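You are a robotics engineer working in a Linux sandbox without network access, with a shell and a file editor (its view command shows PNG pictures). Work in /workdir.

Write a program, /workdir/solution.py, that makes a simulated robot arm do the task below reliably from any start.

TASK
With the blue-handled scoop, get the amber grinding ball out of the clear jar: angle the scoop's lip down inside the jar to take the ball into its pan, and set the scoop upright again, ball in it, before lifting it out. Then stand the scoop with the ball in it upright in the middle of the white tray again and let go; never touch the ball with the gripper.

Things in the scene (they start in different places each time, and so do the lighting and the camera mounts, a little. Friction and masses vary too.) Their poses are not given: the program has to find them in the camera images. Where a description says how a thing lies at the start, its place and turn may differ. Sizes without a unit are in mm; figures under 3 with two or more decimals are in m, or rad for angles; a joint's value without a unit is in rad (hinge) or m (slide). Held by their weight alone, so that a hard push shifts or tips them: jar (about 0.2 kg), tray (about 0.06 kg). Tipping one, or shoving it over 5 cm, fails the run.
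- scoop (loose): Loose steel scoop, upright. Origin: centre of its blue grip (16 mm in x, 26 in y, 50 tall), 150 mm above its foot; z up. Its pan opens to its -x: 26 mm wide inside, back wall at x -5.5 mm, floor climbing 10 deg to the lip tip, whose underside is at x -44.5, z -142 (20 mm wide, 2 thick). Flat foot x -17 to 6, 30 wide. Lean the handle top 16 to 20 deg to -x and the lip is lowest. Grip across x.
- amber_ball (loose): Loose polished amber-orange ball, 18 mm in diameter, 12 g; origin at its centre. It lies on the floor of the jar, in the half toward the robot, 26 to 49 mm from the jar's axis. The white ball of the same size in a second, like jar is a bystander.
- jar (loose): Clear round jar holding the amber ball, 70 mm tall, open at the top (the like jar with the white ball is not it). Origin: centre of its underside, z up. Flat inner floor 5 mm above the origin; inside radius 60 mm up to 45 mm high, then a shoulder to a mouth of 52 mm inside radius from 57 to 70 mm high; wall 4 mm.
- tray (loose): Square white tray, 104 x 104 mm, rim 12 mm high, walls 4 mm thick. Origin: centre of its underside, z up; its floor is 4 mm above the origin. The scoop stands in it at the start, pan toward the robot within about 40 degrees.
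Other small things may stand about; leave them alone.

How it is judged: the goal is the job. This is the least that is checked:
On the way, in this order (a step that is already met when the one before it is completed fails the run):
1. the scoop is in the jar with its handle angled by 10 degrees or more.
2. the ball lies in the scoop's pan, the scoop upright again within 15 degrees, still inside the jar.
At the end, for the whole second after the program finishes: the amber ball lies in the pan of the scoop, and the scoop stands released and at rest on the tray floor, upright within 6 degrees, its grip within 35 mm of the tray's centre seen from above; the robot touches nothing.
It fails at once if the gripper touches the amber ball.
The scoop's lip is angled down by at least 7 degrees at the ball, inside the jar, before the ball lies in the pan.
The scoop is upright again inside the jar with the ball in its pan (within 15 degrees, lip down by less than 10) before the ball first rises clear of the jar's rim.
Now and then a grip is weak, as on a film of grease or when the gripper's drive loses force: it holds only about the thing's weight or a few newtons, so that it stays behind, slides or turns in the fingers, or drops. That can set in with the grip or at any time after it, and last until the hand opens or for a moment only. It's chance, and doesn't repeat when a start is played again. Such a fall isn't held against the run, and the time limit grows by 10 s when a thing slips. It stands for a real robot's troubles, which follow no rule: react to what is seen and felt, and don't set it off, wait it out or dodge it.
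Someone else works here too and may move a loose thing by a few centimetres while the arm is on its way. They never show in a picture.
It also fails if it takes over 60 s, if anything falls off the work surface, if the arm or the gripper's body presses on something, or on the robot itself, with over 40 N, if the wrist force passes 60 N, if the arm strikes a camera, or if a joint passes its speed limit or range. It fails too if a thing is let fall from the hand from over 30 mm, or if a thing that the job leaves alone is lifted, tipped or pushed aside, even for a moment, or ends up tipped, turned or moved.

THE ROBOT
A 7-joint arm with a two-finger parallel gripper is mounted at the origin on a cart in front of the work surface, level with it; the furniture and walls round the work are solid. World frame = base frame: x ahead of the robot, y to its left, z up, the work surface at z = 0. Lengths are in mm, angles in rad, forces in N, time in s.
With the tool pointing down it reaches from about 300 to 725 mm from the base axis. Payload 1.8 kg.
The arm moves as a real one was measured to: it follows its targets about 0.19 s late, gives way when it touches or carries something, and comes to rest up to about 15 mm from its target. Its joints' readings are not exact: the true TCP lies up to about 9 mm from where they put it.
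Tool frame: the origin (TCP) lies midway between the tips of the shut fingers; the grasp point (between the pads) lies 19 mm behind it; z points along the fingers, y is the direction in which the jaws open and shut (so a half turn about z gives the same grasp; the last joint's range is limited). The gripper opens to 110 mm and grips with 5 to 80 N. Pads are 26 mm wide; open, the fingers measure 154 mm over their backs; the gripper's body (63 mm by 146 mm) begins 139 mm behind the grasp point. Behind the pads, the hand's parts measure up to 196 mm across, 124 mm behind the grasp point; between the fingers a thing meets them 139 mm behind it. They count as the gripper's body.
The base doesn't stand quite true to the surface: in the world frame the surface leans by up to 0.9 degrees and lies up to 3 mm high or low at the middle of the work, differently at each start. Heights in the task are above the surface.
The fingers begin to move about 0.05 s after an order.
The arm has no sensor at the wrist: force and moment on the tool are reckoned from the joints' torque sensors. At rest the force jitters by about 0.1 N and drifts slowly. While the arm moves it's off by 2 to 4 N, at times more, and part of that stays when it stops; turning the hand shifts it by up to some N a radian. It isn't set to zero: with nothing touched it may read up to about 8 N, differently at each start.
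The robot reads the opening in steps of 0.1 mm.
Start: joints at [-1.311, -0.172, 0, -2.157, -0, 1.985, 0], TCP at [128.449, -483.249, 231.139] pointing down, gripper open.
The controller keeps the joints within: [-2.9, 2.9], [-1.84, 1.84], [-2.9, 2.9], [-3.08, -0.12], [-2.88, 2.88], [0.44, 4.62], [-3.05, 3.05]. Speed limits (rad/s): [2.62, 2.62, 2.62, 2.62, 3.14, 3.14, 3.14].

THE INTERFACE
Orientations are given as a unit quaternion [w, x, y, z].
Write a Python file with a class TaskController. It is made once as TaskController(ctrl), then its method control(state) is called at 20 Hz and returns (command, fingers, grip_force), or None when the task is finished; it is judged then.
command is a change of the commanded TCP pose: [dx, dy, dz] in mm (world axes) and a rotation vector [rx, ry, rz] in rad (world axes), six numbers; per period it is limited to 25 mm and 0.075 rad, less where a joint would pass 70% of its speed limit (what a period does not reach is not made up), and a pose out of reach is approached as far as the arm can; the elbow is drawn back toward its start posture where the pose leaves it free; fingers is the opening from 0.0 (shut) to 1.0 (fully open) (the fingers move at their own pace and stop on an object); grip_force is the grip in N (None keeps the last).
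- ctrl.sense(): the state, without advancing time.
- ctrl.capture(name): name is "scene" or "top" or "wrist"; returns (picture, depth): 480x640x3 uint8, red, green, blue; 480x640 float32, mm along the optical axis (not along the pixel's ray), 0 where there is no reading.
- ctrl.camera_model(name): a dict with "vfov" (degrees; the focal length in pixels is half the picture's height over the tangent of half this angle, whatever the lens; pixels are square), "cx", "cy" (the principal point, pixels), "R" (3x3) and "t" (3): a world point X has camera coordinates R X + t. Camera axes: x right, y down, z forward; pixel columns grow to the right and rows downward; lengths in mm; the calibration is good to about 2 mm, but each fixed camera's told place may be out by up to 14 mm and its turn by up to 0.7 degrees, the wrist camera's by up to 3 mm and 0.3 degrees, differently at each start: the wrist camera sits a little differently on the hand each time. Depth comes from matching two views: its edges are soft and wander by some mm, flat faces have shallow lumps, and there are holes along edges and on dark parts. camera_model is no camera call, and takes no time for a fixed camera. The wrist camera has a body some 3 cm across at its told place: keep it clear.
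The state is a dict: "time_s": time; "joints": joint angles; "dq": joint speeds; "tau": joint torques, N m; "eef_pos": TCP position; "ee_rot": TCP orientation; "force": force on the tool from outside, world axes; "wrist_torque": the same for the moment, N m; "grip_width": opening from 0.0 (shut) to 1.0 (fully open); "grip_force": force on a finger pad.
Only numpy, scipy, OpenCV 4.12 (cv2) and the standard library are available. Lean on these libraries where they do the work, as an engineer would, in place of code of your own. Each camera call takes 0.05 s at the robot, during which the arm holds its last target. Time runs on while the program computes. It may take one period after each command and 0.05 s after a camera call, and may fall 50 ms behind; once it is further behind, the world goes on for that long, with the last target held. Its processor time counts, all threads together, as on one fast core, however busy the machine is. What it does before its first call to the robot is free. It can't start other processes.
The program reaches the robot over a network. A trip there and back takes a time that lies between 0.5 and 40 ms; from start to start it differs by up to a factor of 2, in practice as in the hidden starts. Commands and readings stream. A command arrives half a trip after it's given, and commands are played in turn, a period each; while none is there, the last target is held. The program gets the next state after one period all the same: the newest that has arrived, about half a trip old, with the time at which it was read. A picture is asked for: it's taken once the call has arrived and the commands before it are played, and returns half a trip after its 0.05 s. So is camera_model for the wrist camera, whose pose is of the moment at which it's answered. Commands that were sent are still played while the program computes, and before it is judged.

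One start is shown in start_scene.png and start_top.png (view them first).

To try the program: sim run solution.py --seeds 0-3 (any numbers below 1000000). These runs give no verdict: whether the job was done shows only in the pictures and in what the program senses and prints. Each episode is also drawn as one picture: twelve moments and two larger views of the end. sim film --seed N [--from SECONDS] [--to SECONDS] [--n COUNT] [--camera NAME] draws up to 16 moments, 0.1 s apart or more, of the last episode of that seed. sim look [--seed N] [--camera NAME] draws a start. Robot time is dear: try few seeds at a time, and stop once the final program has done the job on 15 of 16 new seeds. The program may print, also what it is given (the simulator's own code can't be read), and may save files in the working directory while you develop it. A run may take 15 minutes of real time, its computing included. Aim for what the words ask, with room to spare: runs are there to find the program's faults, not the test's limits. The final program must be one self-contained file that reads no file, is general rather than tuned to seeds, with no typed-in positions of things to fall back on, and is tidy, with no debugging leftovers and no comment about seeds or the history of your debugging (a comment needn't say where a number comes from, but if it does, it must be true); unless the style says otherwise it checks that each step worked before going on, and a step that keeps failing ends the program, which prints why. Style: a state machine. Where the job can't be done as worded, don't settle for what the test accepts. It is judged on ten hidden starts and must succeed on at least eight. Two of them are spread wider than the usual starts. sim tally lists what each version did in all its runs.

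View /workdir/start_scene.png

View /workdir/start_top.png

```bash
cd /workdir; ls -la; sim --help; sim run --help; sim film --help; sim look --help; nproc; python3 -V
```

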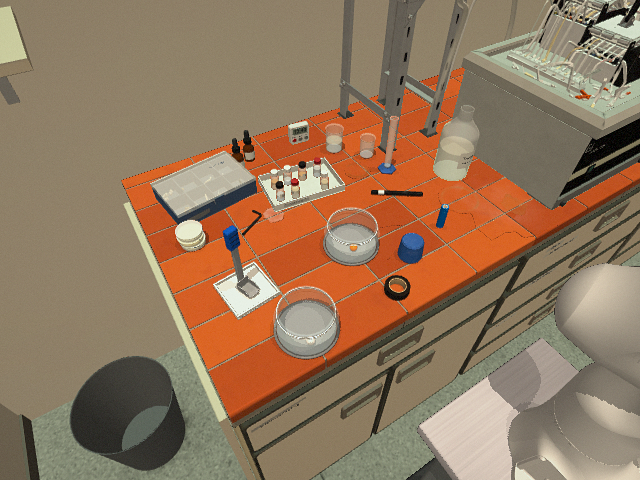

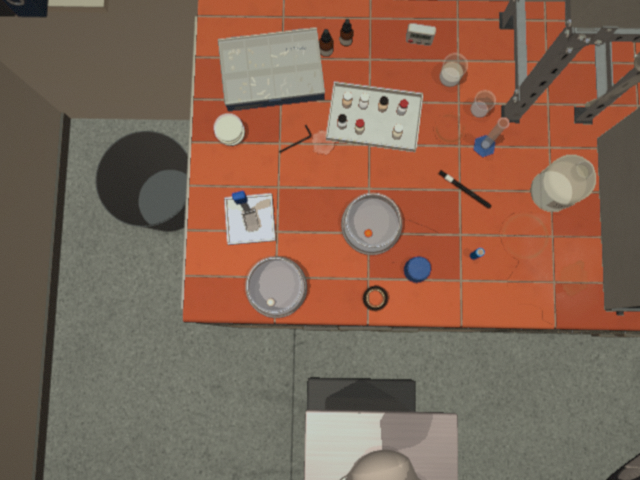

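```text
total 948
drwxr-xr-x  3 agent agent   4096 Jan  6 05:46 .
drwxr-xr-x 23 root  root    4096 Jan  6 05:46 ..
drwxr-xr-x  2 agent agent   4096 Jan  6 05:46 pics
-rw-r--r--  1 agent agent 553489 Jan  1  1970 start_scene.png
-rw-r--r--  1 agent agent 399074 Jan  1  1970 start_top.png
usage: sim [-h] {run,look,film,tally} ...

positional arguments:
  {run,look,film,tally}

options:
  -h, --help            show this help message and exit
usage: sim run [-h] [--seeds SEEDS] [--film] program

positional arguments:
  program

options:
  -h, --help     show this help message and exit
  --seeds SEEDS
  --film
usage: sim film [-h] [--seed SEED] [--from START] [--to STOP] [--n N]
                [--camera CAMERA]

options:
  -h, --help       show this help message and exit
  --seed SEED
  --from START
  --to STOP
  --n N
  --camera CAMERA
usage: sim look [-h] [--seed SEED] [--camera CAMERA]

options:
  -h, --help       show this help message and exit
  --seed SEED
  --camera CAMERA
4
Python 3.13.15
```

```bash
cd /workdir; for s in 1 2 3 4 5 6; do sim look --seed $s; done; sim look --seed 1 --camera wrist; ls pics; python3 -c "import cv2,scipy,numpy;print(cv2.__version__,scipy.__version__,numpy.__version__)"; python3 -c "import matplotlib"; python3 -c "import mujoco"; sim tally
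```

```text
picture: /workdir/pics/look_1.png
picture: /workdir/pics/look_2.png
picture: /workdir/pics/look_3.png
picture: /workdir/pics/look_4.png
picture: /workdir/pics/look_5.png
picture: /workdir/pics/look_6.png
picture: /workdir/pics/look_7.png
look_1.png
look_2.png
look_3.png
look_4.png
look_5.png
look_6.png
look_7.png
4.12.0 1.16.1 2.3.5
no runs yet
Traceback (most recent call last):
  File "<string>", line 1, in <module>
    import matplotlib
ModuleNotFoundError: No module named 'matplotlib'
```

```bash
cd /workdir; python3 -c "
import cv2,numpy as np
im=[cv2.imread(f'pics/look_{i}.png') for i in range(1,8)]
print([i.shape for i in im])
cv2.imwrite('m.png',np.vstack([np.hstack(im[0:3]),np.hstack(im[3:6])]))
"; python3 -c "import mujoco; print(mujoco.__version__)"
```

View /workdir/m.png

View /workdir/pics/look_7.png

```text
[(480, 640, 3), (480, 640, 3), (480, 640, 3), (480, 640, 3), (480, 640, 3), (480, 640, 3), (480, 640, 3)]
3.10.0
```

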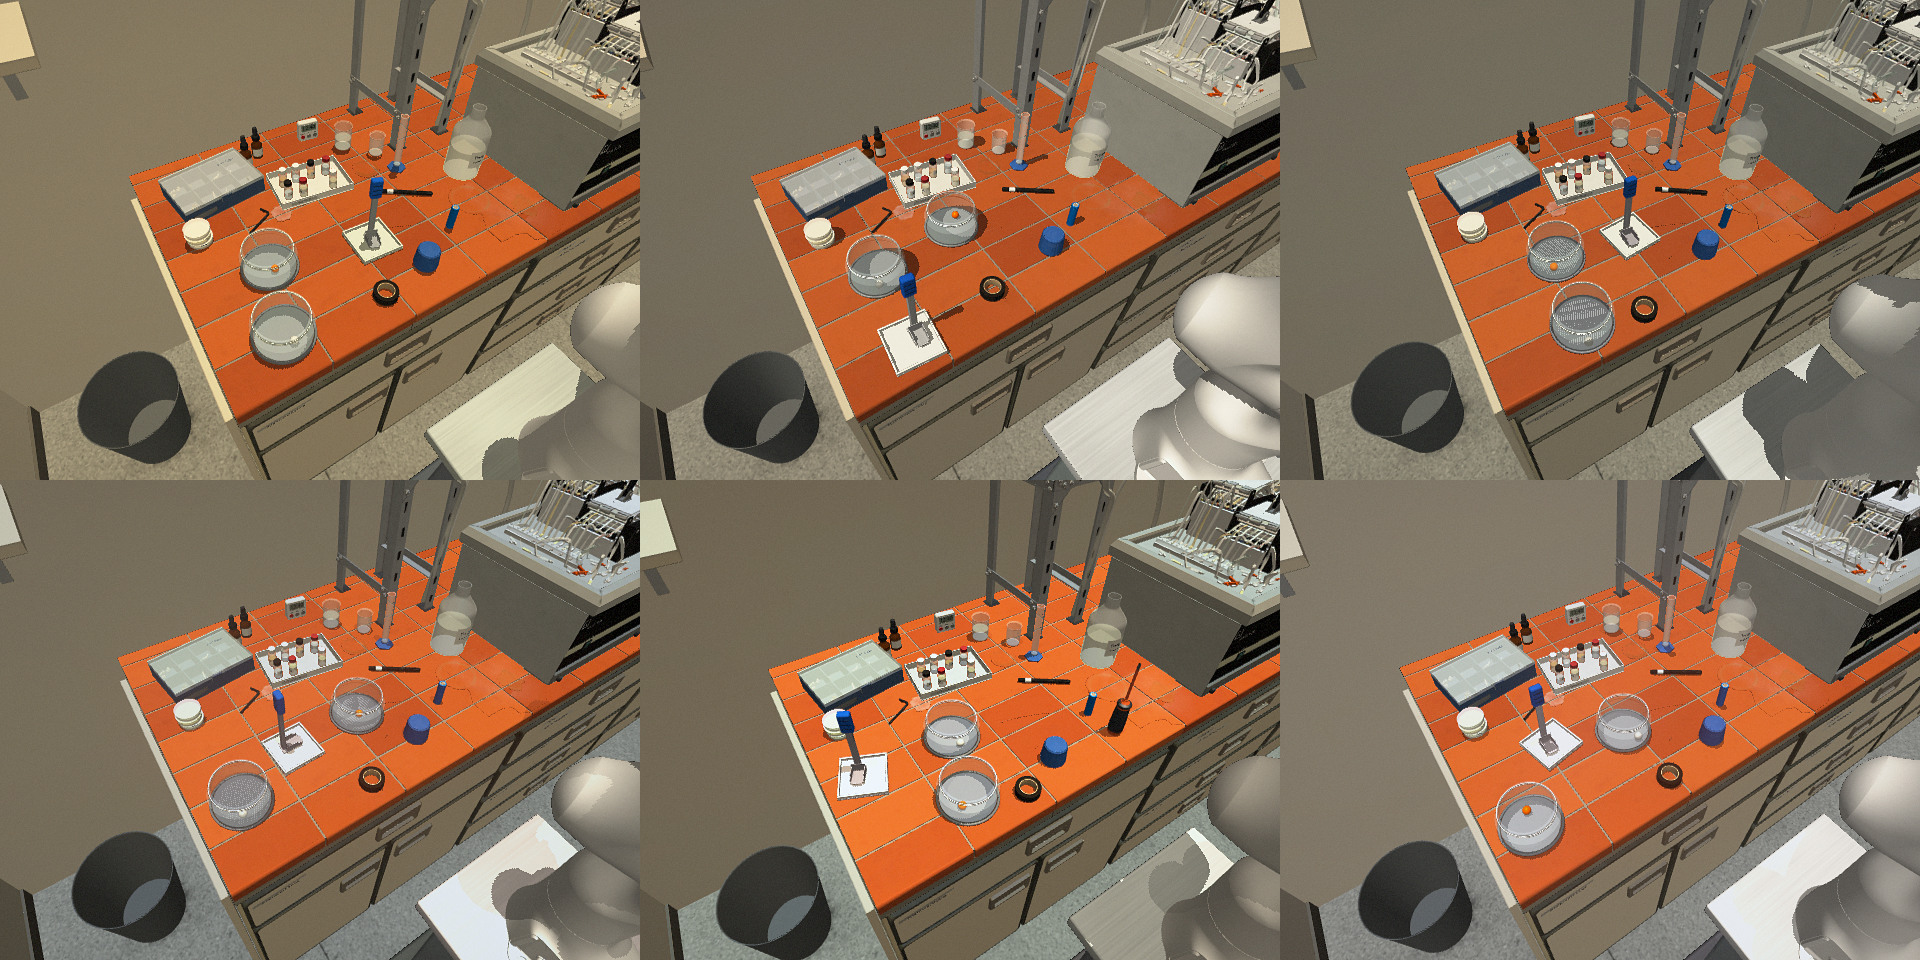

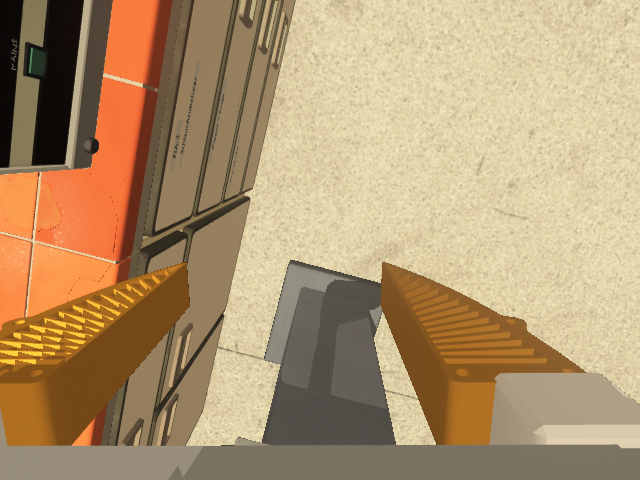

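```bash
cd /workdir; mkdir -p d; cat > probe0.py <<'E'
import numpy as np, pickle, time, os
class TaskController:
    def __init__(s, ctrl):
        s.c=ctrl
    def control(s, st):
        out={'st':st}
        for n in ('scene','top','wrist'):
            out[n]=(s.c.capture(n), s.c.camera_model(n))
        k=len([f for f in os.listdir('d') if f.startswith('p0_')])
        pickle.dump(out,open(f'd/p0_{k}.pkl','wb'))
        print(st); 
        for n in ('scene','top','wrist'): print(n,out[n][1])
        return None
E
sim run probe0.py --seeds 0-1; ls d
```

```text
seed 0: ran (1.57 s)
  peaks (forces smoothed over 0.04 s; joint_speed as a share of its limit): {'wrist_N': 0.08, 'joint_speed': 0.0}
  printed:
    {'time_s': 0.0, 'joints': array([-1.31100222e+00, -1.72578973e-01,  2.35007335e-04, -2.15581503e+00,
           -1.71580325e-07,  1.98525655e+00,  1.92136683e-05]), 'dq': array([-0.00251838, -0.00122573, -0.0022758 , -0.00031849,  0.00118879,
            0.00321011,  0.00051115]), 'tau': array([ -1.53159802, -28.61872165,  -1.68522248,  27.50933505,
             0.41315337,   3.48909446,   0.12600543]), 'eef_pos': array([ 128.69857855, -483.75621333,  232.0088565 ]), 'ee_rot': array([ 6.31760103e-04,  7.92806902e-01, -6.09472062e-01,  7.88594693e-04]), 'force': array([ 2.10255577,  2.43826406, -3.98184525]), 'wrist_torque': array([ 0.40472407, -0.15387002,  0.11825164]), 'grip_force': 0.0, 'grip_width': 0.9995294117647058}
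    scene {'vfov': 59.834346001369916, 'cx': 319.52397506512557, 'cy': 236.41142857701365, 'R': array([[-0.56259863, -0.82625327, -0.02807677],
           [-0.61833437,  0.44308315, -0.64910702],
           [ 0.54876715, -0.34782589, -0.76017877]]), 't': array([366.29532772, 329.95317054, 686.70269529])}
    top {'vfov': 39.754368364371274, 'cx': 319.3811602503742, 'cy': 238.25280167056098, 'R': array([[-0.00305821, -0.99997167, -0.00687733],
           [-0.98991317,  0.00400143, -0.14161885],
           [ 0.14164235,  0.00637486, -0.98989737]]), 't': array([ 143.03225087,  538.79352985, 1356.78232385])}
    wrist {'vfov': 61.41937641524706, 'cx': 319.4592642239258, 'cy': 242.39935725605488, 'R': array([[-9.66623296e-01, -2.56200665e-01,  7.89318592e-04],
           [-2.50031323e-01,  9.44010027e-01,  2.15242669e-01],
           [-5.58904395e-02,  2.07861223e-01, -9.76560275e-01]]), 't': array([-17.75473058, 460.98448824, 566.76005537])}
seed 1: ran (1.58 s)
  peaks (forces smoothed over 0.04 s; joint_speed as a share of its limit): {'wrist_N': 0.07, 'joint_speed': 0.0}
  printed:
    {'time_s': 0.0, 'joints': array([-1.31099780e+00, -1.72574396e-01,  1.91057213e-04, -2.15583060e+00,
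            3.26891119e-06,  1.98528754e+00, -5.32583993e-06]), 'dq': array([-0.00214143, -0.00033719,  0.002747  ,  0.00108425,  0.00138455,
            0.00162561,  0.00115999]), 'tau': array([ 7.93115968e-01, -2.76793642e+01,  7.23586471e-01,  2.47829686e+01,
            8.51588837e-01,  2.30544918e+00,  4.80473608e-03]), 'eef_pos': array([ 128.68239656, -483.76433538,  232.00194456]), 'ee_rot': array([ 6.30850888e-04,  7.92802104e-01, -6.09478295e-01,  7.96136317e-04]), 'force': array([-0.07972894, -3.46727708, -1.05760677]), 'wrist_torque': array([-0.002539  , -0.00724429,  0.00260505]), 'grip_force': 0.0, 'grip_width': 0.9995294117647058}
    scene {'vfov': 59.834346001369916, 'cx': 319.52397506512557, 'cy': 236.41142857701365, 'R': array([[-0.50852632, -0.86104581, -0.00104386],
           [-0.65000193,  0.38468013, -0.65537675],
           [ 0.56471096, -0.33259782, -0.75530141]]), 't': array([396.34027718, 363.64596278, 665.90804977])}
    top {'vfov': 39.754368364371274, 'cx': 319.3811602503742, 'cy': 238.25280167056098, 'R': array([[-1.89015438e-02, -9.99821330e-01,  1.98466951e-04],
           [-9.94198745e-01,  1.87742264e-02, -1.05907428e-01],
           [ 1.05884779e-01, -2.19912947e-03, -9.94375974e-01]]), 't': array([ 143.85143869,  493.20373821, 1364.19784419])}
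    wrist {'vfov': 61.41937641524706, 'cx': 319.4592642239258, 'cy': 242.39935725605488, 'R': array([[-9.66632015e-01, -2.56167782e-01,  7.84855190e-04],
           [-2.50000227e-01,  9.44018619e-01,  2.15241104e-01],
           [-5.58787542e-02,  2.07862728e-01, -9.76560623e-01]]), 't': array([-17.75581404, 460.98304624, 566.76085548])}
2 run
p0_0.pkl
p0_1.pkl
```

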